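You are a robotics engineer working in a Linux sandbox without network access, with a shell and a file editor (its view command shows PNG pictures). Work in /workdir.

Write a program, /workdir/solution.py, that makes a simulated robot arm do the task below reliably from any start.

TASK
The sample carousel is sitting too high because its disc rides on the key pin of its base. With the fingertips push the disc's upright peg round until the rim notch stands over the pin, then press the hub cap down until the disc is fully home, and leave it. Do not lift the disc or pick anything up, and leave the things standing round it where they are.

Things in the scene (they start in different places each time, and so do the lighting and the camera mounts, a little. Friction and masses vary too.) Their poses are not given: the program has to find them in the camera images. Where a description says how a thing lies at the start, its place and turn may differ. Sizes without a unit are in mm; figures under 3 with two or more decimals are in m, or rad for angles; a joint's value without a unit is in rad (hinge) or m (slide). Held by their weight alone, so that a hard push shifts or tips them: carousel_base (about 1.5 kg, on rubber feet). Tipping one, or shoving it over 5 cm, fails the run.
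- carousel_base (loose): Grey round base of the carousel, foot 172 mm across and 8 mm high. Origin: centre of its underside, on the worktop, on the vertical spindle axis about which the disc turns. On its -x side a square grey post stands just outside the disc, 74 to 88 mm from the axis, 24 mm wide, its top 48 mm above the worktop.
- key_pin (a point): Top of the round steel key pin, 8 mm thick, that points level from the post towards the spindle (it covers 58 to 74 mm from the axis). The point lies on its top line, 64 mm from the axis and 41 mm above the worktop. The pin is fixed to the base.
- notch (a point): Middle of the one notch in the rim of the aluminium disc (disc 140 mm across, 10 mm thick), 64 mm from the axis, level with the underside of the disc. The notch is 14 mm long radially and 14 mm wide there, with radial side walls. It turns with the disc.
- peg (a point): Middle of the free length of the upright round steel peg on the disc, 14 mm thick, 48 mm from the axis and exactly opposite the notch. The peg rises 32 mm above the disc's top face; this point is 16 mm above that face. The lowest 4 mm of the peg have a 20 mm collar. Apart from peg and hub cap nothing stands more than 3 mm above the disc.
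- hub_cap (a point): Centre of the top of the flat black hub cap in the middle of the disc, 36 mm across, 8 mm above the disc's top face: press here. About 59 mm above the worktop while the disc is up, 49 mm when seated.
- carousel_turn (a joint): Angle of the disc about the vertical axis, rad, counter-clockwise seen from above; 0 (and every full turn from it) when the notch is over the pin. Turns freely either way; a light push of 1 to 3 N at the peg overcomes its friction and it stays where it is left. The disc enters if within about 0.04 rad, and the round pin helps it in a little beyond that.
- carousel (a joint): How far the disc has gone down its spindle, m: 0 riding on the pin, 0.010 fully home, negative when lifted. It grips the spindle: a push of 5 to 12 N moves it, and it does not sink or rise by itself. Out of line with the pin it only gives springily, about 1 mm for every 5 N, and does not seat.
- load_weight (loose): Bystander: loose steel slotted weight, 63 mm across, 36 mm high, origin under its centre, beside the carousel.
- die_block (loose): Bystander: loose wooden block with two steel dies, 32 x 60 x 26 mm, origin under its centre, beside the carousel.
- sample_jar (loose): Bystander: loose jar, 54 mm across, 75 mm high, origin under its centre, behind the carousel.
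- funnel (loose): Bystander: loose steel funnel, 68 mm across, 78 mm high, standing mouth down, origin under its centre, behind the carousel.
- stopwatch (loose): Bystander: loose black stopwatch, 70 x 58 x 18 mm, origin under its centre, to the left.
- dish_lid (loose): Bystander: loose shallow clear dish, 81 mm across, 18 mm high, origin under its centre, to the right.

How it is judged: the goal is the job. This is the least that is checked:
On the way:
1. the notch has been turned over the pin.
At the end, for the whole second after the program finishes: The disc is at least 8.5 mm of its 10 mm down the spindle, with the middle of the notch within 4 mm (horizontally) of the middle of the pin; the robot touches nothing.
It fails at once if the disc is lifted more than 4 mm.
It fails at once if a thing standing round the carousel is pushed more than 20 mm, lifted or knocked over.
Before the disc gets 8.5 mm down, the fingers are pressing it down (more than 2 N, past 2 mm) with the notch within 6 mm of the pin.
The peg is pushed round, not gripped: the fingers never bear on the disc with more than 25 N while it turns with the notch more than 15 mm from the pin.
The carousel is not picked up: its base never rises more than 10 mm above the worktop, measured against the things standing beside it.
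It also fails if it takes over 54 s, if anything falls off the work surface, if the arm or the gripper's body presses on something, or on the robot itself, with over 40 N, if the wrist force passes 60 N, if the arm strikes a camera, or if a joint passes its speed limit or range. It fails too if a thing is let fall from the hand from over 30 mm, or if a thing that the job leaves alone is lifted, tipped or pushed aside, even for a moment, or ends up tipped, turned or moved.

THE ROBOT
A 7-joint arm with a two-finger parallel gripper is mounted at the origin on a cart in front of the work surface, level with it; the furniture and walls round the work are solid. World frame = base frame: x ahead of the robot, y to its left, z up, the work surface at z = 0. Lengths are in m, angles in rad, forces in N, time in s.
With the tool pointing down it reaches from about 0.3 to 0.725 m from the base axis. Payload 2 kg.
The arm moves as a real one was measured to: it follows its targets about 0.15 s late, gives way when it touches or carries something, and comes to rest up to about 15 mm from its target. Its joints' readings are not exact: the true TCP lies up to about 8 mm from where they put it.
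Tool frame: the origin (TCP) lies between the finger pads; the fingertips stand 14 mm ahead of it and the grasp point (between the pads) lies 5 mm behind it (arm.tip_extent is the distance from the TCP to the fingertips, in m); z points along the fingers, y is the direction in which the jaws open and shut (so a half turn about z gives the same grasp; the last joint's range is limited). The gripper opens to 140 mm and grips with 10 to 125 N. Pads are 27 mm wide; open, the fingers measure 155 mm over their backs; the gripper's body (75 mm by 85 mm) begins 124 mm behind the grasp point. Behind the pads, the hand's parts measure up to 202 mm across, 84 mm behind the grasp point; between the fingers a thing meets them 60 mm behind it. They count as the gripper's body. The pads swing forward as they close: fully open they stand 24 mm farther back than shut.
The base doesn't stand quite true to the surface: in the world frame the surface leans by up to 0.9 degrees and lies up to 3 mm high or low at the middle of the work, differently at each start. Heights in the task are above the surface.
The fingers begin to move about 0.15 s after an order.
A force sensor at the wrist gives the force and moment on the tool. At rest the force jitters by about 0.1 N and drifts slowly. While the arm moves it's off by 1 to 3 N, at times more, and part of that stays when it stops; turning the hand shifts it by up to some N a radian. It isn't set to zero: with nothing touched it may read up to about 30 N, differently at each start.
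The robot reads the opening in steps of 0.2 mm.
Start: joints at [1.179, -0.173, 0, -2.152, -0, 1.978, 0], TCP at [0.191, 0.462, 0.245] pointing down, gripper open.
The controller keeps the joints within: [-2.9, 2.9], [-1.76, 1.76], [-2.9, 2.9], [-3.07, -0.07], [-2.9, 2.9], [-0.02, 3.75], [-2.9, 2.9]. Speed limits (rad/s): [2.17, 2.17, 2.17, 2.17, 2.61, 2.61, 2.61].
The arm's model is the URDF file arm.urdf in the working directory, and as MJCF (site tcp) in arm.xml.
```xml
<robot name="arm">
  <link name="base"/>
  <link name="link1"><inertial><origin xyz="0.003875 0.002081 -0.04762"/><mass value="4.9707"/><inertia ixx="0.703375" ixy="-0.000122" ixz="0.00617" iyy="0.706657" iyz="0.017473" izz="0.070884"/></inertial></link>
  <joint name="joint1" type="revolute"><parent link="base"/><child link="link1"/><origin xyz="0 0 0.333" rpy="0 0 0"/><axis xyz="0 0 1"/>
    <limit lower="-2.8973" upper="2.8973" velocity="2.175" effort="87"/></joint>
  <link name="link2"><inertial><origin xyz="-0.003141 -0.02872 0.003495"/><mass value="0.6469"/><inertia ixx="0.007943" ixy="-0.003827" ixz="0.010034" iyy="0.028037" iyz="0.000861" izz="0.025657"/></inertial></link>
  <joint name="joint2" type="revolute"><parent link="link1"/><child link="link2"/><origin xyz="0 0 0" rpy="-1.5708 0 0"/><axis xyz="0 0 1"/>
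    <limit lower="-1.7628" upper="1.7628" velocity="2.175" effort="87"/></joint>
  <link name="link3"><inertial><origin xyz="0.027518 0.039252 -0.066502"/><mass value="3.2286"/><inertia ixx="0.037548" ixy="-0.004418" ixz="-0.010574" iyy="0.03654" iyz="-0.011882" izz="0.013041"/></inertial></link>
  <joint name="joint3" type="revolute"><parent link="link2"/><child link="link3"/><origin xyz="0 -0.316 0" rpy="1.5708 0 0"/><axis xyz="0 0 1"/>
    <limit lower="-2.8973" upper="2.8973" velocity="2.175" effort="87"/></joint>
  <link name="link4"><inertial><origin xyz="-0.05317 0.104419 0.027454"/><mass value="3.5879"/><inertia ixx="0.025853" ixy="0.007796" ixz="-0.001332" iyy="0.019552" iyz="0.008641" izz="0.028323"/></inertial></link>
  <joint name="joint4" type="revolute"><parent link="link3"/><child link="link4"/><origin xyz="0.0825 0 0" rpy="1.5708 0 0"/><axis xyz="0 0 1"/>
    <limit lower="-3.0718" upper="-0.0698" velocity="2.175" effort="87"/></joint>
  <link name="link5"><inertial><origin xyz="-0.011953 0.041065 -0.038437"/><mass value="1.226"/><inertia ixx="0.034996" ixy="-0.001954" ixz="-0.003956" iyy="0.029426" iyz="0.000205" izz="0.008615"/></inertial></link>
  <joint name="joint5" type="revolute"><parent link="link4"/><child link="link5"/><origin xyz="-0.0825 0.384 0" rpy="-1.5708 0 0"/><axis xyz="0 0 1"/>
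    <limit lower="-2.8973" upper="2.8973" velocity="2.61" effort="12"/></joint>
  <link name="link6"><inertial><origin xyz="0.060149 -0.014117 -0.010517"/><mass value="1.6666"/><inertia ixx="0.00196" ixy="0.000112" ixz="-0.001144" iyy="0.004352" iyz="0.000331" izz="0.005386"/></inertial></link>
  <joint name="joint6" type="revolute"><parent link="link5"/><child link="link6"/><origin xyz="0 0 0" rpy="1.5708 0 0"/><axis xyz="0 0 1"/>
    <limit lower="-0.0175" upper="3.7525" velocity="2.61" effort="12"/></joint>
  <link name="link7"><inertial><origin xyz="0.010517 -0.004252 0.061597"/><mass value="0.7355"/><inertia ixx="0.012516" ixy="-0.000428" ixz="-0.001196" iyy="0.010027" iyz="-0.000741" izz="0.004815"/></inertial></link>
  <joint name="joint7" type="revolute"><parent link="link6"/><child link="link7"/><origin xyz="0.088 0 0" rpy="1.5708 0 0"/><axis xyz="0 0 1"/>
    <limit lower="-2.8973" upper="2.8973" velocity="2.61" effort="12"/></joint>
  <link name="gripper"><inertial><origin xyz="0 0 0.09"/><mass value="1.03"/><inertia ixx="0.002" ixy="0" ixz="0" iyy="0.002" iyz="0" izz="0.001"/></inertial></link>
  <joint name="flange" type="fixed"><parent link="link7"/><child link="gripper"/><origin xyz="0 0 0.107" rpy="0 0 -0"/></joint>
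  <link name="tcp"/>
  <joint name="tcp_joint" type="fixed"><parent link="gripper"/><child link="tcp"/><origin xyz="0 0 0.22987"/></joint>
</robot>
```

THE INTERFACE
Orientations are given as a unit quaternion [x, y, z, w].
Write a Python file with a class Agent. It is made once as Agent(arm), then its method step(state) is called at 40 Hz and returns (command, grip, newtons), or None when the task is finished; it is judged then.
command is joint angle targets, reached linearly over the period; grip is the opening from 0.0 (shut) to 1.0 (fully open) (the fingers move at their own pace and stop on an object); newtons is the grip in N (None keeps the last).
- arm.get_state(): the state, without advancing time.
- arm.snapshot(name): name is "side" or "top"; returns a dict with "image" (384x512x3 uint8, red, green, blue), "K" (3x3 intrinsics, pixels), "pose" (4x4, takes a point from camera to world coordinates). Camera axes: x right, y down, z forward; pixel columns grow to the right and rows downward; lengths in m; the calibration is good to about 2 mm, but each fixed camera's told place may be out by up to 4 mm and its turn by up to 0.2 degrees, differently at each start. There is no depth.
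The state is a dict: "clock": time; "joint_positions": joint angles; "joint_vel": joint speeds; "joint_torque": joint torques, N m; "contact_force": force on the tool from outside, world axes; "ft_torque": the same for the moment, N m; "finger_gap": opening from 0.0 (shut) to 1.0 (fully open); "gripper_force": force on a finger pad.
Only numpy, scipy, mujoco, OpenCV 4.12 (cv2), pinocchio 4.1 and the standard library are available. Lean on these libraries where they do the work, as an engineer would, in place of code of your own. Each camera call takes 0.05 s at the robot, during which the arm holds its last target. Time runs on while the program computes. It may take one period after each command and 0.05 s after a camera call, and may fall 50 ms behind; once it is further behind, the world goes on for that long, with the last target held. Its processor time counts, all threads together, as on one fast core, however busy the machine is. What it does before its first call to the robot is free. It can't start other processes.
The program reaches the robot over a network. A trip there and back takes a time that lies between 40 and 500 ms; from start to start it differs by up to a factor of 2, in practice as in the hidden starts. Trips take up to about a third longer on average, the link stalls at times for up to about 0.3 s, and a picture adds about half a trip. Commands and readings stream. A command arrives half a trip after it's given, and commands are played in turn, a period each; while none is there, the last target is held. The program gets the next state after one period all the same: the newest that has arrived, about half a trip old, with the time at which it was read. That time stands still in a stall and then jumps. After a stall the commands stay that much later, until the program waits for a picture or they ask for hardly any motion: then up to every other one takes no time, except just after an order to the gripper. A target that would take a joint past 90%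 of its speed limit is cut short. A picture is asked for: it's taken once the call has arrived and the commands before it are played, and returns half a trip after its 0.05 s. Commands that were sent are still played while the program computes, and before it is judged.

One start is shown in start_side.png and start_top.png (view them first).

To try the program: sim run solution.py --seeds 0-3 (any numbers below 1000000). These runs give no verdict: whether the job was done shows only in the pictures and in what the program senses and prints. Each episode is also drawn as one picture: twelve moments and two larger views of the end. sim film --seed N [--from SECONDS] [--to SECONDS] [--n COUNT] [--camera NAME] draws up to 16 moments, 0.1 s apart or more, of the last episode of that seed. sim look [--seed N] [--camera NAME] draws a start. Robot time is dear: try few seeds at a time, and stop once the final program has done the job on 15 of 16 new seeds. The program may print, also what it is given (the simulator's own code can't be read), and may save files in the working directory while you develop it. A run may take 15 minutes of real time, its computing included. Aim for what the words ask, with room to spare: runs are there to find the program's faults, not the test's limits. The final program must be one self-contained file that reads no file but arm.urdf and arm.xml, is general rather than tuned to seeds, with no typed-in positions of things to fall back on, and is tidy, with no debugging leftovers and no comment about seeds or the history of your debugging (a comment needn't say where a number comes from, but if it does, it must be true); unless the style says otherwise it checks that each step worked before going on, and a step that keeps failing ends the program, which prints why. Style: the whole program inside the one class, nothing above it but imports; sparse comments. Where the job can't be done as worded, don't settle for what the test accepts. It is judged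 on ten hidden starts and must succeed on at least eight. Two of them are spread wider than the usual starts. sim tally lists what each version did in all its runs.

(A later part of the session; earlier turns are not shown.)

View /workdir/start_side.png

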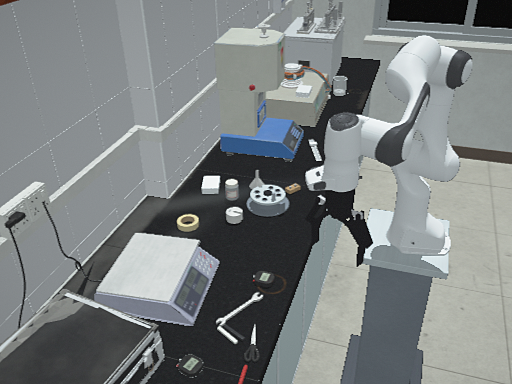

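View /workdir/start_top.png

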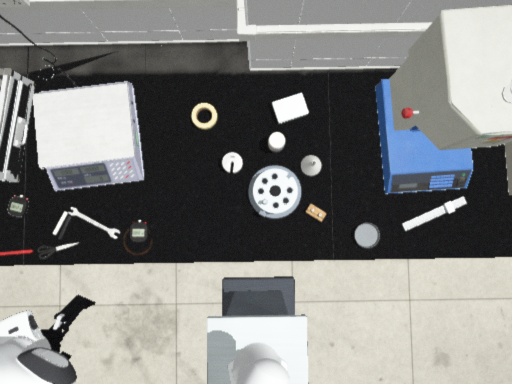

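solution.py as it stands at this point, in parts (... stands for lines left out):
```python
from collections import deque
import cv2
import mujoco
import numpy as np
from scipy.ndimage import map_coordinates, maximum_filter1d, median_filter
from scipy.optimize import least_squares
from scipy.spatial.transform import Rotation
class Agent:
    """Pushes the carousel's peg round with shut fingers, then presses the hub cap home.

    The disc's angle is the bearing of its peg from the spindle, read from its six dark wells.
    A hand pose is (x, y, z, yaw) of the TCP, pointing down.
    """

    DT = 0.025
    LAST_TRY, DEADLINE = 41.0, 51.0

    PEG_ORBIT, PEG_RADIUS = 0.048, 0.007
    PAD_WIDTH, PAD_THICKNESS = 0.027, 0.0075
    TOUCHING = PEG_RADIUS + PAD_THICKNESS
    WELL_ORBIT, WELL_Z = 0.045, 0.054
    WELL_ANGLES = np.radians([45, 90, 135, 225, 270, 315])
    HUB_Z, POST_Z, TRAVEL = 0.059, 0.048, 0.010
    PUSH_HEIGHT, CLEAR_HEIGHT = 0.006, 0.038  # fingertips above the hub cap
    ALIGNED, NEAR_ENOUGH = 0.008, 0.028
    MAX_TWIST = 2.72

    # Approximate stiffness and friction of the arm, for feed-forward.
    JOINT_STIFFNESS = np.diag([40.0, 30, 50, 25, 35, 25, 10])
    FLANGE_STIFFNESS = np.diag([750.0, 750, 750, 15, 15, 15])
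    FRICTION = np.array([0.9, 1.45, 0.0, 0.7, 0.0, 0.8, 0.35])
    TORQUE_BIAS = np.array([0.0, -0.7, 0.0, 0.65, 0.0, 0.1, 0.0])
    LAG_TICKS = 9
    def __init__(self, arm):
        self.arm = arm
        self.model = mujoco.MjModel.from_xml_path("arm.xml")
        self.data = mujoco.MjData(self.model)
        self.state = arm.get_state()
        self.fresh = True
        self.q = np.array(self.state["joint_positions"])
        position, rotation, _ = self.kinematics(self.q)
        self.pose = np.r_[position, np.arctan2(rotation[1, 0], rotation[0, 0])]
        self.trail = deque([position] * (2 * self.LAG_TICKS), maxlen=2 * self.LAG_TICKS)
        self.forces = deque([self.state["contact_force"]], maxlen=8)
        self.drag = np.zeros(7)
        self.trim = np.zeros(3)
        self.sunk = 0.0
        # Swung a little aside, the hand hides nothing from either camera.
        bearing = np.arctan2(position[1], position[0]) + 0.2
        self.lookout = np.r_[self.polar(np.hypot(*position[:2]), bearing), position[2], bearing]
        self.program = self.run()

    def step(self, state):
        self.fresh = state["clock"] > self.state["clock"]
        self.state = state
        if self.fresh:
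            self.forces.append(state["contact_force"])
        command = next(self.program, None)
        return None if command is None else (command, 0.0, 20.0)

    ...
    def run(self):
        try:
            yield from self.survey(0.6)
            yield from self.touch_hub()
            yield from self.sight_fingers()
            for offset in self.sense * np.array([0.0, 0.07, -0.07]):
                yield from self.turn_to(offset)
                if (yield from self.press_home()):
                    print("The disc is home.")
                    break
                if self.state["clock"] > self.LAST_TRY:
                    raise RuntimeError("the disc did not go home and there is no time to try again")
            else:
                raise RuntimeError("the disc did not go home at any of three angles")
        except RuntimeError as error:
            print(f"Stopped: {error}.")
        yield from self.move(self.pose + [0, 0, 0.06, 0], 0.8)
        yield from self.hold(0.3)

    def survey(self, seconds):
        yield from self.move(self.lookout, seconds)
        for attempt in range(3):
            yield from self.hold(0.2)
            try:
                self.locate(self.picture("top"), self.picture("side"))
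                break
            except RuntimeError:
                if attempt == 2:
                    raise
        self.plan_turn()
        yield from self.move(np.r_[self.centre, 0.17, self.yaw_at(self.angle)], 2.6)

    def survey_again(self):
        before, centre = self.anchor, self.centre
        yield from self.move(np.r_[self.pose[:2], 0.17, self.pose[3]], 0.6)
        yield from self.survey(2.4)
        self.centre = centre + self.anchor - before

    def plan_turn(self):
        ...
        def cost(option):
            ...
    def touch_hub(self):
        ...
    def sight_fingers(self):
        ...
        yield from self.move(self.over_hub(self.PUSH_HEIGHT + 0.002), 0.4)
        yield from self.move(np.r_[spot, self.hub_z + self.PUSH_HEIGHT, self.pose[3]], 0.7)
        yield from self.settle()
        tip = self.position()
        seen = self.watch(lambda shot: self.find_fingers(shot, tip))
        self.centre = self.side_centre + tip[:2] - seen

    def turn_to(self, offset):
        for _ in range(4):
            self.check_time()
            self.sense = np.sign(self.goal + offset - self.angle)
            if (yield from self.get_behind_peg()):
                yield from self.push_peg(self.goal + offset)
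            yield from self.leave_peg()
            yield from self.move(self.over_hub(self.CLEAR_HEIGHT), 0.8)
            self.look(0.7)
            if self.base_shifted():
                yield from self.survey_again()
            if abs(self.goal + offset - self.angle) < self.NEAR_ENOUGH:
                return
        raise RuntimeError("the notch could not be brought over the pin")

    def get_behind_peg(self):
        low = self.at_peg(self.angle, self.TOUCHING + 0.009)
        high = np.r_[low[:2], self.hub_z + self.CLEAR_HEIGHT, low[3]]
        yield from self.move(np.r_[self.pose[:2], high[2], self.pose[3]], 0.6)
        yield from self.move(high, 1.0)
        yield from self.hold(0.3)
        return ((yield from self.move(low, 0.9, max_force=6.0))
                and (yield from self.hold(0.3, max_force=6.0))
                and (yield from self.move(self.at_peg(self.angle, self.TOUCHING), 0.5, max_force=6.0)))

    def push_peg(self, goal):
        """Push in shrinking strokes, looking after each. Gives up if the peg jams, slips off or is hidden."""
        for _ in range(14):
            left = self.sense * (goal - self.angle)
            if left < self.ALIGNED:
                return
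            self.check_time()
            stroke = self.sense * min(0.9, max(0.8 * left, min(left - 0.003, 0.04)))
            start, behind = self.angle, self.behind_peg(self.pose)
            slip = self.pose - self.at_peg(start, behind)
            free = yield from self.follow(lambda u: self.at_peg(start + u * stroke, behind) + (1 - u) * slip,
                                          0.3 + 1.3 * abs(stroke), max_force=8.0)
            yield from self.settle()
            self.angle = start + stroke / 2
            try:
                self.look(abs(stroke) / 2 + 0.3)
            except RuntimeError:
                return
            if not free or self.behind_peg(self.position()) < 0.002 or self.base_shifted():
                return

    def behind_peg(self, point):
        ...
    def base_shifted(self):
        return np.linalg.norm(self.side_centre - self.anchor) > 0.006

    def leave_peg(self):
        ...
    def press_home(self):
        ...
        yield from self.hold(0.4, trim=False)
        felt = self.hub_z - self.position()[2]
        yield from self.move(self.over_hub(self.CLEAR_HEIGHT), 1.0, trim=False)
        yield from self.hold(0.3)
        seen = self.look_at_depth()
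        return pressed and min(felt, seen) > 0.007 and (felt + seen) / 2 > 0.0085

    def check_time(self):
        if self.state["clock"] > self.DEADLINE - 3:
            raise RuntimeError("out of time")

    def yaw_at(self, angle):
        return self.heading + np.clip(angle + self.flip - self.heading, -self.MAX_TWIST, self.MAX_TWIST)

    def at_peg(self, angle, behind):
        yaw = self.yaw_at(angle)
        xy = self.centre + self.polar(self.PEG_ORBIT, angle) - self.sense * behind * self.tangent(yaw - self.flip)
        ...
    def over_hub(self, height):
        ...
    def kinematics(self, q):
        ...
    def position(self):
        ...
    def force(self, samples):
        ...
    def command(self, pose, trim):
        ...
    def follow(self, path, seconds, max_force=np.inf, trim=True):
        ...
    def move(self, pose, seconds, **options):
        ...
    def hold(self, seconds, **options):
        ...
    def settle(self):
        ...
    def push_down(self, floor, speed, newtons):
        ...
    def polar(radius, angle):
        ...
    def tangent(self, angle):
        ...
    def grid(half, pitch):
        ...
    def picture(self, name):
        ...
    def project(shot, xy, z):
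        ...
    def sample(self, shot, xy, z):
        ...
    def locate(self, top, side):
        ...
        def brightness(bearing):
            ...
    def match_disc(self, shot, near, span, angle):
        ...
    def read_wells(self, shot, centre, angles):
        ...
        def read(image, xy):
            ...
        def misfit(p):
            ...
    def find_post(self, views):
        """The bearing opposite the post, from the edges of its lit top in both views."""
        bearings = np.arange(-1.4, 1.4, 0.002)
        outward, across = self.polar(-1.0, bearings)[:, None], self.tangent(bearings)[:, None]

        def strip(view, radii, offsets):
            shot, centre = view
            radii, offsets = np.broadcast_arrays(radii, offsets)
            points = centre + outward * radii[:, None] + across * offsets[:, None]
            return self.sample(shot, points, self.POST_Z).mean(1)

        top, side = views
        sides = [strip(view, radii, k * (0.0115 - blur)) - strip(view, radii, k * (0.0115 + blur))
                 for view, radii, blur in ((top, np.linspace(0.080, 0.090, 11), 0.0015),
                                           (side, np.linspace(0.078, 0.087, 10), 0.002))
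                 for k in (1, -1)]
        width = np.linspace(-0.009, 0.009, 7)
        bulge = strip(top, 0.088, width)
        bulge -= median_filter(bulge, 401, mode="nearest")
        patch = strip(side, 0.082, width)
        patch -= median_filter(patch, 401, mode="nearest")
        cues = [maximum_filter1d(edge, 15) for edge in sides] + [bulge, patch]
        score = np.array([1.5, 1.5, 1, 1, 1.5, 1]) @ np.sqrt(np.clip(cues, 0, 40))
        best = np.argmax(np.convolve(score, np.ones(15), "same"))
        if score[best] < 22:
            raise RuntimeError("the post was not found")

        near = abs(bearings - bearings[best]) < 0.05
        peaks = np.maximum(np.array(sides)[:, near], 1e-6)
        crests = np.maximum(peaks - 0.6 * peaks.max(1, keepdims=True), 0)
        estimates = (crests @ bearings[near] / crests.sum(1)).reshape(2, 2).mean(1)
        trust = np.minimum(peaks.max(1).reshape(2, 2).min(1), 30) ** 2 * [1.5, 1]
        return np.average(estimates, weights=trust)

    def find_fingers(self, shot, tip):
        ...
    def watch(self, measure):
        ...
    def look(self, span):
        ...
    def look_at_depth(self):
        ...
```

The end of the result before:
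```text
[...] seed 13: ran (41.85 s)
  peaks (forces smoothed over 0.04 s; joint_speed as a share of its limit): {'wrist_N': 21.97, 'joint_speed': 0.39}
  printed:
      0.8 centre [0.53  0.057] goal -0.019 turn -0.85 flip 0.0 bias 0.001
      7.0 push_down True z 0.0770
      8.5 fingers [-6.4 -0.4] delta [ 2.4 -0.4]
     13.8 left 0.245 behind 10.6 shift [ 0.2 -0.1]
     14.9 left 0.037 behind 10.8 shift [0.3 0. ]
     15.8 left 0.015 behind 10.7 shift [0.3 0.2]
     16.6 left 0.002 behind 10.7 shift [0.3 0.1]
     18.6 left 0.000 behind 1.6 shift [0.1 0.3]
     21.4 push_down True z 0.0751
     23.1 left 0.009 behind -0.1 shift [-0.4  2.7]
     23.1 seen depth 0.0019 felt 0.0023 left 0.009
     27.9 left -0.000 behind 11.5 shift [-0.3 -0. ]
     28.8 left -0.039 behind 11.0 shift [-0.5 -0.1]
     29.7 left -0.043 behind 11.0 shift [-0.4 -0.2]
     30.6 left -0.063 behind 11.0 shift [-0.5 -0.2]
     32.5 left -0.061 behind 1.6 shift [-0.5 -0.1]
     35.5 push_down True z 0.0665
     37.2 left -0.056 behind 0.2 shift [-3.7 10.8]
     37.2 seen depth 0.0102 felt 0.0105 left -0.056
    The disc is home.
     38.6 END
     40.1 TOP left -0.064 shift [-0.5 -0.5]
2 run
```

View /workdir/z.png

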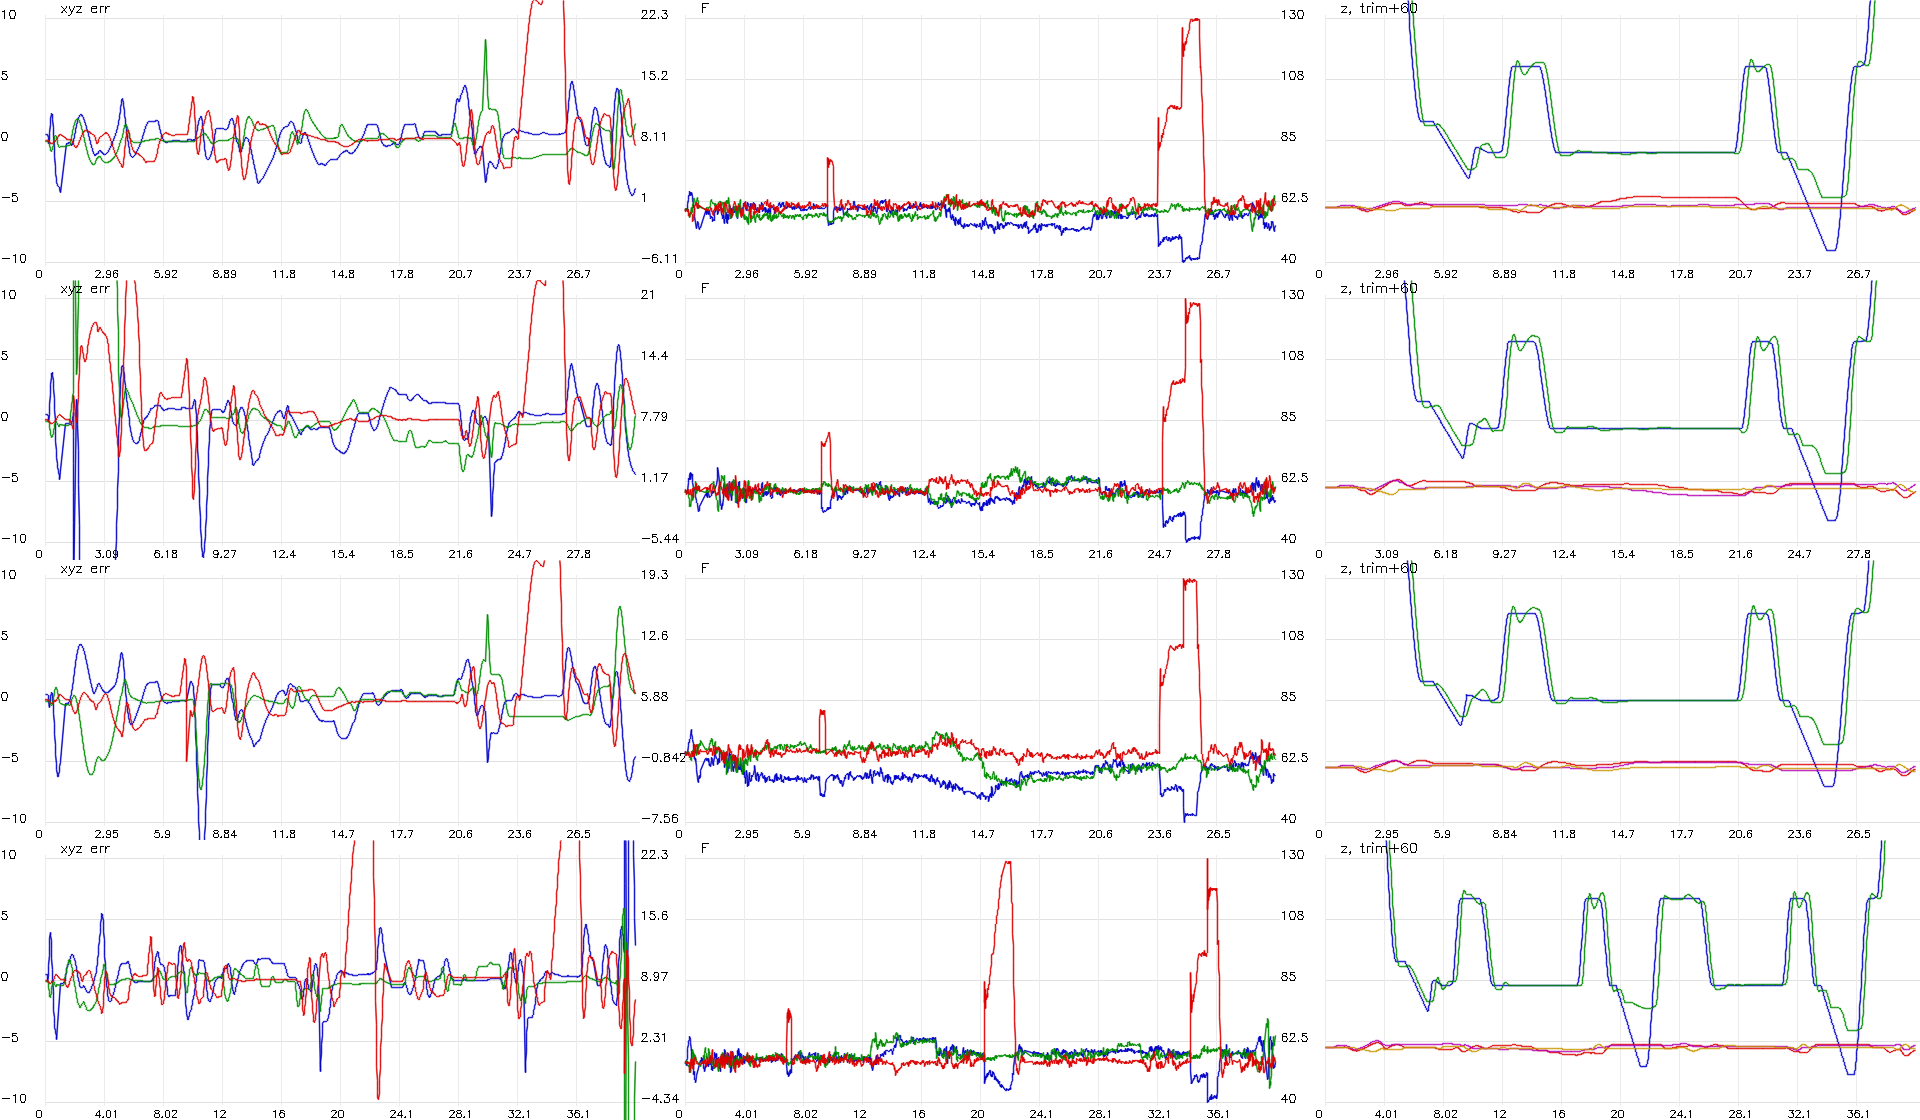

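```bash
cd /workdir; python3 - <<'E'
s=open('solution.py').read()
def rep(a,b):
    global s
    assert s.count(a)==1,a
    s=s.replace(a,b)
def between(a,b,new):
    global s
    i=s.index(a);j=s.index(b,i) if b else len(s);s=s[:i]+new+s[j:]
rep("    LAST_TRY, DEADLINE = 41.0, 51.0\n","    DEADLINE = 51.5\n")
rep("        self.sunk = 0.0\n","        self.sunk = 0.0\n        self.presses = 0\n        self.leaving = False\n")
rep("        command = next(self.program, None)\n","""        if state["clock"] > self.DEADLINE and not self.leaving:
            command = self.program.throw(RuntimeError("out of time"))
        else:
            command = next(self.program, None)
""")
between("                yield from self.turn_to(offset)","            else:\n                raise","""                if (yield from self.turn_to(offset)) and (yield from self.press_home()):
                    print("The disc is home.")
                    break
""")
rep("""            print(f"Stopped: {error}.")
""","""            print(f"Stopped: {error}.")
        self.leaving = True
""")
rep("yield from self.move(self.pose + [0, 0, 0.06, 0], 0.8)","yield from self.move(np.r_[self.pose[:2], max(self.pose[2], self.TRANSIT_Z), self.pose[3]], 1.0)")
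s=s.replace("0.17, self.","self.TRANSIT_Z, self.")
rep("    ALIGNED, NEAR","    TRANSIT_Z = 0.17\n    ALIGNED, NEAR")
between("    def turn_to","    def get_behind_peg",'''    def turn_to(self, offset):
        """Turn the disc to the goal plus an offset. False if it is caught on the pin that way round."""
        for _ in range(4):
            start = self.angle
            self.sense = np.sign(self.goal + offset - start)
            if (yield from self.get_behind_peg()):
                yield from self.push_peg(self.goal + offset)
            yield from self.leave_peg()
            yield from self.move(self.over_hub(self.CLEAR_HEIGHT), 0.8)
            self.look(0.7)
            if self.presses and self.base_shifted():
                # A caught disc takes the base along.
                self.goal += self.angle - start
                self.centre = self.centre + self.side_centre - self.anchor
                self.anchor = self.side_centre
                return False
            if self.base_shifted():
                yield from self.survey_again()
            if abs(self.goal + offset - self.angle) < self.NEAR_ENOUGH:
                return True
        raise RuntimeError("the notch could not be brought over the pin")

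''')
rep("            self.check_time()\n            stroke","            stroke")
rep("        self.check_time()\n        yield from self.move(self.over_hub(0.006)","        self.presses += 1\n        yield from self.move(self.over_hub(0.006)")
between("    def check_time","    def yaw_at","")
rep("self.anchor) > 0.006","self.anchor) > (0.0018 if self.presses else 0.005)")
rep("[1.5, 1.5, 1, 1, 1.5, 1]","[2, 2, 0.7, 0.7, 2, 0.7]")
rep("score[best] < 22","score[best] < 18")
open('solution.py','w').write(s)
E
sed -i 's/< 22:/< 18:/g' tv.py
cat solution.py tail.py - > dev2.py <<'E'
B2=Agent
class Agent(B2):
    def find_post(s,v): return super().find_post(v)+0.09
E
sim run dev2.py --seeds 4 | grep -v drawn; cat solution.py
```

```text
seed 4: ran (28.12 s)
  peaks (forces smoothed over 0.04 s; joint_speed as a share of its limit): {'wrist_N': 23.27, 'joint_speed': 0.39}
  printed:
      0.8 centre [0.53  0.064] goal 0.033 turn 1.14 flip 0.0 bias 0.007
      6.9 push_down True z 0.0794
      8.5 fingers [-2.3  5.1] delta [ 5.1 -2.6]
     14.1 left 0.200 behind 16.6 shift [-0.  -0.3]
     15.1 left 0.039 behind 16.4 shift [ 0.  -0.3]
     16.0 left 0.010 behind 16.7 shift [ 0.  -0.5]
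     16.8 left 0.005 behind 16.7 shift [-0.  -0.5]
     18.7 left -0.002 behind 1.7 shift [-0.3 -0.3]
     21.9 push_down True z 0.0687
     23.6 left 0.048 behind -0.7 shift [-4.4 13. ]
     23.6 seen depth 0.0098 felt 0.0108 left 0.048
    The disc is home.
     25.1 END
     26.6 TOP left 0.048 shift [-0.4 -0.7]
1 run
from collections import deque

import cv2
import mujoco
import numpy as np
from scipy.ndimage import map_coordinates, maximum_filter1d, median_filter
from scipy.optimize import least_squares
from scipy.spatial.transform import Rotation


class Agent:
    """Pushes the carousel's peg round with shut fingers, then presses the hub cap home.

    The disc's angle is the bearing of its peg from the spindle, read from its six dark wells.
    A hand pose is (x, y, z, yaw) of the TCP, pointing down.
    """

    DT = 0.025
    DEADLINE = 51.5

    PEG_ORBIT, PEG_RADIUS = 0.048, 0.007
    PAD_WIDTH, PAD_THICKNESS = 0.027, 0.0075
    TOUCHING = PEG_RADIUS + PAD_THICKNESS
    WELL_ORBIT, WELL_Z = 0.045, 0.054
    WELL_ANGLES = np.radians([45, 90, 135, 225, 270, 315])
    HUB_Z, POST_Z, TRAVEL = 0.059, 0.048, 0.010
    PUSH_HEIGHT, CLEAR_HEIGHT = 0.006, 0.038  # fingertips above the hub cap
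    TRANSIT_Z = 0.17
    ALIGNED, NEAR_ENOUGH = 0.008, 0.028
    MAX_TWIST = 2.72

    # Approximate stiffness and friction of the arm, for feed-forward.
    JOINT_STIFFNESS = np.diag([40.0, 30, 50, 25, 35, 25, 10])
    FLANGE_STIFFNESS = np.diag([750.0, 750, 750, 15, 15, 15])
    FRICTION = np.array([0.9, 1.45, 0.0, 0.7, 0.0, 0.8, 0.35])
    TORQUE_BIAS = np.array([0.0, -0.7, 0.0, 0.65, 0.0, 0.1, 0.0])
    LAG_TICKS = 9

    def __init__(self, arm):
        self.arm = arm
        self.model = mujoco.MjModel.from_xml_path("arm.xml")
        self.data = mujoco.MjData(self.model)
        self.state = arm.get_state()
        self.fresh = True
        self.q = np.array(self.state["joint_positions"])
        position, rotation, _ = self.kinematics(self.q)
        self.pose = np.r_[position, np.arctan2(rotation[1, 0], rotation[0, 0])]
        self.trail = deque([position] * (2 * self.LAG_TICKS), maxlen=2 * self.LAG_TICKS)
        self.forces = deque([self.state["contact_force"]], maxlen=8)
        self.drag = np.zeros(7)
        self.trim = np.zeros(3)
        self.sunk = 0.0
        self.presses = 0
        self.leaving = False
        # Swung a little aside, the hand hides nothing from either camera.
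        bearing = np.arctan2(position[1], position[0]) + 0.2
        self.lookout = np.r_[self.polar(np.hypot(*position[:2]), bearing), position[2], bearing]
        self.program = self.run()

    def step(self, state):
        self.fresh = state["clock"] > self.state["clock"]
        self.state = state
        if self.fresh:
            self.forces.append(state["contact_force"])
        if state["clock"] > self.DEADLINE and not self.leaving:
            command = self.program.throw(RuntimeError("out of time"))
        else:
            command = next(self.program, None)
        return None if command is None else (command, 0.0, 20.0)

    # The job

    def run(self):
        try:
            yield from self.survey(0.6)
            yield from self.touch_hub()
            yield from self.sight_fingers()
            for offset in self.sense * np.array([0.0, 0.07, -0.07]):
                if (yield from self.turn_to(offset)) and (yield from self.press_home()):
                    print("The disc is home.")
                    break
            else:
                raise RuntimeError("the disc did not go home at any of three angles")
        except RuntimeError as error:
            print(f"Stopped: {error}.")
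        self.leaving = True
        yield from self.move(np.r_[self.pose[:2], max(self.pose[2], self.TRANSIT_Z), self.pose[3]], 1.0)
        yield from self.hold(0.3)

    def survey(self, seconds):
        yield from self.move(self.lookout, seconds)
        for attempt in range(3):
            yield from self.hold(0.2)
            try:
                self.locate(self.picture("top"), self.picture("side"))
                break
            except RuntimeError:
                if attempt == 2:
                    raise
        self.plan_turn()
        yield from self.move(np.r_[self.centre, self.TRANSIT_Z, self.yaw_at(self.angle)], 2.6)

    def survey_again(self):
        before, centre = self.anchor, self.centre
        yield from self.move(np.r_[self.pose[:2], self.TRANSIT_Z, self.pose[3]], 0.6)
        yield from self.survey(2.4)
        self.centre = centre + self.anchor - before

    def plan_turn(self):
        """Choose the way round and the hand's half turn that suit the last joint's range."""
        ahead = (self.goal - self.angle) % (2 * np.pi)
        self.heading = np.arctan2(self.centre[1], self.centre[0])

        def cost(option):
            turn, flip = option
            twist = np.abs(self.goal - np.array([turn, 0]) + flip - self.heading)
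            excess = np.maximum(twist - [self.MAX_TWIST, self.MAX_TWIST - 0.3], 0)
            return abs(turn) + excess @ [3, 10] + 0.01 * twist.max()

        turn, self.flip = min(((turn, flip) for turn in (ahead, ahead - 2 * np.pi)
                               for flip in (-np.pi, 0, np.pi)), key=cost)
        self.angle, self.sense = self.goal - turn, np.sign(turn)

    def touch_hub(self):
        """Feel the height of the hub cap in the arm's own readings."""
        expected = self.HUB_Z + self.arm.tip_extent
        yield from self.move(np.r_[self.centre, expected + 0.019, self.pose[3]], 1.2)
        yield from self.hold(0.6)
        if not (yield from self.push_down(expected - 0.025, 0.012, 4.0)):
            raise RuntimeError("the fingertips did not meet the hub cap")
        self.hub_z = self.position()[2]
        if abs(self.hub_z - expected) > 0.016:
            raise RuntimeError("the fingertips met something other than the hub cap")

    def sight_fingers(self):
        """Show the fingertips against the blank part of the disc, to tie the arm to the side camera."""
        camera = self.backdrop["pose"][:2, 3] - self.centre
        spot = self.centre - self.polar(0.036, self.angle) + 0.012 * camera / np.linalg.norm(camera)
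        yield from self.move(self.over_hub(self.PUSH_HEIGHT + 0.002), 0.4)
        yield from self.move(np.r_[spot, self.hub_z + self.PUSH_HEIGHT, self.pose[3]], 0.7)
        yield from self.settle()
        tip = self.position()
        seen = self.watch(lambda shot: self.find_fingers(shot, tip))
        self.centre = self.side_centre + tip[:2] - seen

    def turn_to(self, offset):
        """Turn the disc to the goal plus an offset. False if it is caught on the pin that way round."""
        for _ in range(4):
            start = self.angle
            self.sense = np.sign(self.goal + offset - start)
            if (yield from self.get_behind_peg()):
                yield from self.push_peg(self.goal + offset)
            yield from self.leave_peg()
            yield from self.move(self.over_hub(self.CLEAR_HEIGHT), 0.8)
            self.look(0.7)
            if self.presses and self.base_shifted():
                # A caught disc takes the base along.
                self.goal += self.angle - start
                self.centre = self.centre + self.side_centre - self.anchor
                self.anchor = self.side_centre
                return False
            if self.base_shifted():
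                yield from self.survey_again()
            if abs(self.goal + offset - self.angle) < self.NEAR_ENOUGH:
                return True
        raise RuntimeError("the notch could not be brought over the pin")

    def get_behind_peg(self):
        low = self.at_peg(self.angle, self.TOUCHING + 0.009)
        high = np.r_[low[:2], self.hub_z + self.CLEAR_HEIGHT, low[3]]
        yield from self.move(np.r_[self.pose[:2], high[2], self.pose[3]], 0.6)
        yield from self.move(high, 1.0)
        yield from self.hold(0.3)
        return ((yield from self.move(low, 0.9, max_force=6.0))
                and (yield from self.hold(0.3, max_force=6.0))
                and (yield from self.move(self.at_peg(self.angle, self.TOUCHING), 0.5, max_force=6.0)))

    def push_peg(self, goal):
        """Push in shrinking strokes, looking after each. Gives up if the peg jams, slips off or is hidden."""
        for _ in range(14):
            left = self.sense * (goal - self.angle)
            if left < self.ALIGNED:
                return
            stroke = self.sense * min(0.9, max(0.8 * left, min(left - 0.003, 0.04)))
            start, behind = self.angle, self.behind_peg(self.pose)
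            slip = self.pose - self.at_peg(start, behind)
            free = yield from self.follow(lambda u: self.at_peg(start + u * stroke, behind) + (1 - u) * slip,
                                          0.3 + 1.3 * abs(stroke), max_force=8.0)
            yield from self.settle()
            self.angle = start + stroke / 2
            try:
                self.look(abs(stroke) / 2 + 0.3)
            except RuntimeError:
                return
            if not free or self.behind_peg(self.position()) < 0.002 or self.base_shifted():
                return

    def behind_peg(self, point):
        normal = self.tangent(self.yaw_at(self.angle) - self.flip)
        return self.sense * (self.at_peg(self.angle, 0.0)[:2] - point[:2]) @ normal

    def base_shifted(self):
        return np.linalg.norm(self.side_centre - self.anchor) > (0.0018 if self.presses else 0.005)

    def leave_peg(self):
        back = self.pose[:2] - 0.007 * self.sense * self.tangent(self.pose[3] - self.flip)
        yield from self.move(np.r_[back, self.pose[2:]], 0.4)
        yield from self.move(np.r_[back, self.hub_z + self.CLEAR_HEIGHT, self.pose[3]], 0.6)

    def press_home(self):
        self.presses += 1
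        yield from self.move(self.over_hub(0.006), 0.7)
        yield from self.hold(0.4)
        pressed = yield from self.push_down(self.hub_z - self.TRAVEL - 0.035, 0.018, 19.0)
        yield from self.hold(0.4, trim=False)
        felt = self.hub_z - self.position()[2]
        yield from self.move(self.over_hub(self.CLEAR_HEIGHT), 1.0, trim=False)
        yield from self.hold(0.3)
        seen = self.look_at_depth()
        return pressed and min(felt, seen) > 0.007 and (felt + seen) / 2 > 0.0085

    def yaw_at(self, angle):
        return self.heading + np.clip(angle + self.flip - self.heading, -self.MAX_TWIST, self.MAX_TWIST)

    def at_peg(self, angle, behind):
        yaw = self.yaw_at(angle)
        xy = self.centre + self.polar(self.PEG_ORBIT, angle) - self.sense * behind * self.tangent(yaw - self.flip)
        return np.r_[xy, self.hub_z + self.PUSH_HEIGHT, yaw]

    def over_hub(self, height):
        return np.r_[self.centre, self.hub_z + height, self.pose[3]]

    # Motion

    def kinematics(self, q):
        self.data.qpos[:] = q
        mujoco.mj_kinematics(self.model, self.data)
        mujoco.mj_comPos(self.model, self.data)
        jacobian = np.zeros((6, 7))
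        mujoco.mj_jacSite(self.model, self.data, jacobian[:3], jacobian[3:], self.model.site("tcp").id)
        site = self.data.site("tcp")
        return site.xpos.copy(), site.xmat.reshape(3, 3).copy(), jacobian

    def position(self):
        return self.kinematics(self.state["joint_positions"])[0]

    def force(self, samples):
        return np.median(list(self.forces)[-samples:], axis=0)

    def command(self, pose, trim):
        """Joint targets for a pose, with friction fed forward and the remaining error trimmed out."""
        if trim and self.fresh:
            error = self.trail[-self.LAG_TICKS] - self.position()
            # Error along the path may be mere delay, so it is left alone.
            course = self.trail[-1] - self.trail[0]
            error -= course * (error @ course) / (course @ course + 1e-10)
            self.trim = np.clip(self.trim + 1.8 * self.DT * np.clip(error, -0.004, 0.004), -0.012, 0.012)
        self.pose = np.array(pose)
        self.trail.append(self.pose[:3])

        wanted = Rotation.from_euler("xz", [np.pi, pose[3]]).as_matrix()
        q, used = self.q.copy(), [0, 1, 3, 4, 5, 6]
        for _ in range(2):
            position, rotation, jacobian = self.kinematics(q)
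            miss = np.r_[pose[:3] + self.trim - position, Rotation.from_matrix(wanted @ rotation.T).as_rotvec()]
            q[used] += np.linalg.solve(jacobian[:, used], miss)
        self.drag = np.clip(self.drag + (q - self.q) / 0.002, -1, 1)
        self.q = q

        mujoco.mj_jacBody(self.model, self.data, jacobian[:3], jacobian[3:], self.model.body("gripper").id)
        stiffness = self.JOINT_STIFFNESS + jacobian.T @ self.FLANGE_STIFFNESS @ jacobian
        return q + np.linalg.solve(stiffness, self.FRICTION * self.drag + self.TORQUE_BIAS)

    def follow(self, path, seconds, max_force=np.inf, trim=True):
        """Ease along path(0..1). False if the force changed by more than max_force."""
        tare = self.force(8)
        for u in np.linspace(0, 1, round(seconds / self.DT) + 1)[1:]:
            yield self.command(path(u * u * (3 - 2 * u)), trim)
            if np.linalg.norm(self.force(3) - tare) > max_force:
                return False
        return True

    def move(self, pose, seconds, **options):
        start = self.pose
        return (yield from self.follow(lambda u: start + u * (pose - start), seconds, **options))

    def hold(self, seconds, **options):
        return (yield from self.move(self.pose, seconds, **options))

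    def settle(self):
        yield from self.hold(0.3, trim=False)
        for _ in range(8):
            before, clock = self.position(), self.state["clock"]
            yield from self.hold(0.1, trim=False)
            if self.state["clock"] > clock + 0.05 and np.linalg.norm(self.position() - before) < 0.0002:
                return

    def push_down(self, floor, speed, newtons):
        """Lower the hand until it stands still against the given force. False if it never does."""
        tare = self.force(8)[2]
        heights = deque([np.inf], maxlen=5)
        while self.pose[2] > floor:
            yield self.command(self.pose - [0, 0, speed * self.DT * self.fresh, 0], False)
            if self.fresh:
                heights.append(self.position()[2])
                force = self.force(3)[2] - tare
                stalled = heights[0] - heights[-1] < 2 * speed * self.DT
                if force > newtons and stalled or force > newtons + 6:
                    return True
        return False

    # Vision

    @staticmethod
    def polar(radius, angle):
        return np.stack([radius * np.cos(angle), radius * np.sin(angle)], axis=-1)

    def tangent(self, angle):
        return self.polar(1.0, angle + np.pi / 2)

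    @staticmethod
    def grid(half, pitch):
        return np.dstack(np.mgrid[-half:half + 1, -half:half + 1]) * pitch

    def picture(self, name):
        shot = self.arm.snapshot(name)
        return dict(shot, grey=cv2.cvtColor(shot["image"].astype(np.float32), cv2.COLOR_RGB2GRAY))

    @staticmethod
    def project(shot, xy, z):
        points = np.concatenate([xy, np.broadcast_to(z, xy.shape[:-1])[..., None]], axis=-1)
        local = (points - shot["pose"][:3, 3]) @ shot["pose"][:3, :3]
        return (local / local[..., 2:] @ shot["K"].T)[..., :2]

    def sample(self, shot, xy, z):
        pixels = self.project(shot, xy, z)
        return map_coordinates(shot["grey"], [pixels[..., 1], pixels[..., 0]], order=1, mode="nearest")

    def locate(self, top, side):
        # The worktop within the arm's reach.
        centre = self.match_disc(top, np.array([0.52, 0.0]), 0.3, None)
        centre, angle = self.read_wells(top, centre, np.arange(0, np.pi, 0.03))
        side_centre = self.match_disc(side, centre, 0.03, angle)
        side_centre, side_angle = self.read_wells(side, side_centre, angle + np.arange(-0.1, 0.1, 0.03))
        views = (top, centre), (side, side_centre)

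        # The wells repeat every half turn: the peg and the notch tell the halves apart.
        def brightness(bearing):
            notch = self.polar(np.linspace(0.060, 0.066, 4)[:, None], bearing + np.pi + np.array([-0.04, 0, 0.04]))
            peg = self.polar(self.PEG_ORBIT, bearing)
            outline = self.polar(self.PEG_RADIUS, np.arange(0, 2 * np.pi, 0.4))
            return (sum(self.sample(shot, c + notch, 0.051).mean() for shot, c in views)
                    + self.sample(side, np.tile(side_centre + peg, (6, 1)), np.linspace(0.056, 0.072, 6)).mean()
                    + self.sample(top, centre + peg + outline, 0.07).mean())

        self.angle = min(angle, angle + np.pi, key=brightness)
        self.goal = self.find_post(views)
        self.side_centre = self.anchor = side_centre
        self.side_bias = (side_angle - angle) / 2
        self.backdrop = side
        self.centre = centre + [0.33, 0.15] * (side_centre - centre)

    def match_disc(self, shot, near, span, angle):
        pitch, half = 0.002, 48 if angle is None else 36
        offsets = self.grid(half, pitch)
        radius = np.linalg.norm(offsets, axis=2)
        if angle is None:
            template = np.where(abs(radius - self.WELL_ORBIT) < 0.007, 0.6, (radius > 0.018) & (radius < 0.08))
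        else:
            wells = self.polar(self.WELL_ORBIT, angle + self.WELL_ANGLES)
            off_wells = np.linalg.norm(offsets[:, :, None] - wells, axis=3).min(2) > 0.009
            template = off_wells & (radius > 0.018) & (radius < 0.068)
        area = near + self.grid(round(span / pitch) + half, pitch)
        match = cv2.matchTemplate(self.sample(shot, area, self.WELL_Z), template.astype(np.float32),
                                  cv2.TM_CCOEFF_NORMED)
        if match.max() < 0.35:
            raise RuntimeError("the disc was not found")
        i, j = np.unravel_index(match.argmax(), match.shape)
        return area[i + half, j + half]

    def read_wells(self, shot, centre, angles):
        """The disc's centre and angle, from the wells that are in plain view."""
        half, pitch = 80, 0.001
        flat = self.sample(shot, centre + self.grid(half, pitch), self.WELL_Z)
        # Closing fills in the wells but keeps the fingers, the hub cap and broad shadows.
        ground = cv2.morphologyEx(flat, cv2.MORPH_CLOSE, cv2.getStructuringElement(cv2.MORPH_ELLIPSE, (27, 27)))
        dark = (ground - flat) / (ground + 5)

        def read(image, xy):
            return map_coordinates(image, np.moveaxis(xy / pitch + half, -1, 0), order=1, mode="nearest")

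        rim = self.polar(0.014, np.arange(0, 2 * np.pi, np.pi / 8))
        slots = self.polar(self.WELL_ORBIT, angles[:, None] + np.r_[self.WELL_ANGLES, 0, np.pi])
        core = read(dark, slots[:, :, None] + rim * 0.4).mean(2)
        likeness = np.maximum(core - read(dark, slots[:, :, None] + rim).mean(2), 0)
        angle = angles[np.argmax(likeness[:, :6].sum(1) - 0.5 * likeness[:, 6:].sum(1))]

        window = self.grid(14, pitch).reshape(-1, 2)
        window = window[np.linalg.norm(window, axis=1) < 0.0141]
        wells = self.polar(self.WELL_ORBIT, angle + self.WELL_ANGLES)
        for _ in range(4):
            darkness = read(dark, wells[:, None] + window)
            peak = darkness.max(1)
            weight = np.clip(darkness / (peak[:, None] + 1e-6) - 0.3, 1e-9, 0.5)
            wells = wells + weight @ window / weight.sum(1)[:, None]
        around = read(flat, wells[:, None] + rim).min(1) / (read(flat, wells) + 1)
        clear = (peak > 0.35) & (around > 1.5) & (read(dark, wells[:, None] + rim).max(1) < 0.6 * peak)
        if clear.sum() < 3:
            raise RuntimeError("too few of the disc's wells can be seen")

        seen = self.project(shot, centre + wells[clear], self.WELL_Z)

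        def misfit(p):
            model = p[:2] + self.polar(self.WELL_ORBIT, p[2] + self.WELL_ANGLES[clear])
            return (self.project(shot, model, self.WELL_Z) - seen).ravel()

        fit = least_squares(misfit, np.r_[centre, angle], loss="soft_l1", f_scale=0.2, x_scale=[1, 1, 20])
        if np.median(abs(fit.fun)) > 0.4:
            raise RuntimeError("the disc's wells do not fit their pattern")
        return fit.x[:2], fit.x[2]

    def find_post(self, views):
        """The bearing opposite the post, from the edges of its lit top in both views."""
        bearings = np.arange(-1.4, 1.4, 0.002)
        outward, across = self.polar(-1.0, bearings)[:, None], self.tangent(bearings)[:, None]

        def strip(view, radii, offsets):
            shot, centre = view
            radii, offsets = np.broadcast_arrays(radii, offsets)
            points = centre + outward * radii[:, None] + across * offsets[:, None]
            return self.sample(shot, points, self.POST_Z).mean(1)

        top, side = views
        sides = [strip(view, radii, k * (0.0115 - blur)) - strip(view, radii, k * (0.0115 + blur))
                 for view, radii, blur in ((top, np.linspace(0.080, 0.090, 11), 0.0015),
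                                           (side, np.linspace(0.078, 0.087, 10), 0.002))
                 for k in (1, -1)]
        width = np.linspace(-0.009, 0.009, 7)
        bulge = strip(top, 0.088, width)
        bulge -= median_filter(bulge, 401, mode="nearest")
        patch = strip(side, 0.082, width)
        patch -= median_filter(patch, 401, mode="nearest")
        cues = [maximum_filter1d(edge, 15) for edge in sides] + [bulge, patch]
        score = np.array([2, 2, 0.7, 0.7, 2, 0.7]) @ np.sqrt(np.clip(cues, 0, 40))
        best = np.argmax(np.convolve(score, np.ones(15), "same"))
        if score[best] < 18:
            raise RuntimeError("the post was not found")

        near = abs(bearings - bearings[best]) < 0.05
        peaks = np.maximum(np.array(sides)[:, near], 1e-6)
        crests = np.maximum(peaks - 0.6 * peaks.max(1, keepdims=True), 0)
        estimates = (crests @ bearings[near] / crests.sum(1)).reshape(2, 2).mean(1)
        trust = np.minimum(peaks.max(1).reshape(2, 2).min(1), 30) ** 2 * [1.5, 1]
        return np.average(estimates, weights=trust)

    def find_fingers(self, shot, tip):
        """Where the fingertips stand as the camera sees it, from their outline on the white disc."""
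        pitch, half, span = 0.001, 60, 22
        z = tip[2] - self.hub_z + self.HUB_Z
        expected = tip[:2] + self.side_centre - self.centre
        area = expected + self.grid(half + span, pitch)
        before, now = self.sample(self.backdrop, area, z), self.sample(shot, area, z)
        black, white = np.percentile(before, [3, 97])
        kept = np.clip((now - black) / np.maximum(before - black, 1), 0, 1)
        blank = before > black + 0.6 * (white - black)
        lit = np.maximum(cv2.dilate(kept * blank, np.ones((15, 15))), 0.35)
        evidence = (blank * (1 - 2 * kept / lit)).astype(np.float32)

        across, along = self.polar(self.PAD_WIDTH / 2, self.pose[3]), self.PAD_THICKNESS * self.tangent(self.pose[3])
        corners = np.array([a * across + b * along for a in (1, -1) for b in (1, -1)])
        sight = np.r_[tip[:2], z] - shot["pose"][:3, 3]
        outline = np.vstack([corners, corners - 0.03 * sight[:2] / sight[2]])
        template = np.zeros((2 * half + 1,) * 2, np.float32)
        cv2.fillConvexPoly(template, cv2.convexHull(np.rint(outline[:, ::-1] / pitch + half).astype(np.int32)), 1)
        beyond = (self.grid(half, pitch) @ sight[:2]) / np.linalg.norm(sight[:2])
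        band = cv2.dilate(template, np.ones((21, 21))) - template
        template = (template - band) * np.clip((0.04 - beyond) / 0.02, 0, 1).astype(np.float32)

        match = cv2.matchTemplate(evidence, template, cv2.TM_CCORR)
        shift = self.grid(span, pitch)[match > 0.97 * match.max()].mean(0)
        if match.max() < 300 or abs(shift).max() > (span - 1) * pitch:
            raise RuntimeError("the fingertips were not seen over the disc")
        return expected + shift

    def watch(self, measure):
        for attempt in range(3):
            try:
                return measure(self.picture("side"))
            except RuntimeError:
                if attempt == 2:
                    raise

    def look(self, span):
        angles = self.angle + np.arange(-span, span, 0.03)
        self.side_centre, angle = self.watch(lambda shot: self.read_wells(shot, self.side_centre, angles))
        self.angle = angle - self.side_bias

    def look_at_depth(self):
        """How far the disc has sunk in all: seen from the side, it then seems to lie nearer the camera."""
        self.side_centre = self.watch(lambda shot: self.match_disc(shot, self.side_centre, 0.02, self.angle))
        self.look(0.15)
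        sight = self.backdrop["pose"][:3, 3] - np.r_[self.side_centre, self.WELL_Z]
        self.sunk += (self.side_centre - self.anchor) @ sight[:2] * sight[2] / (sight[:2] @ sight[:2])
        self.anchor = self.side_centre
        return self.sunk
```

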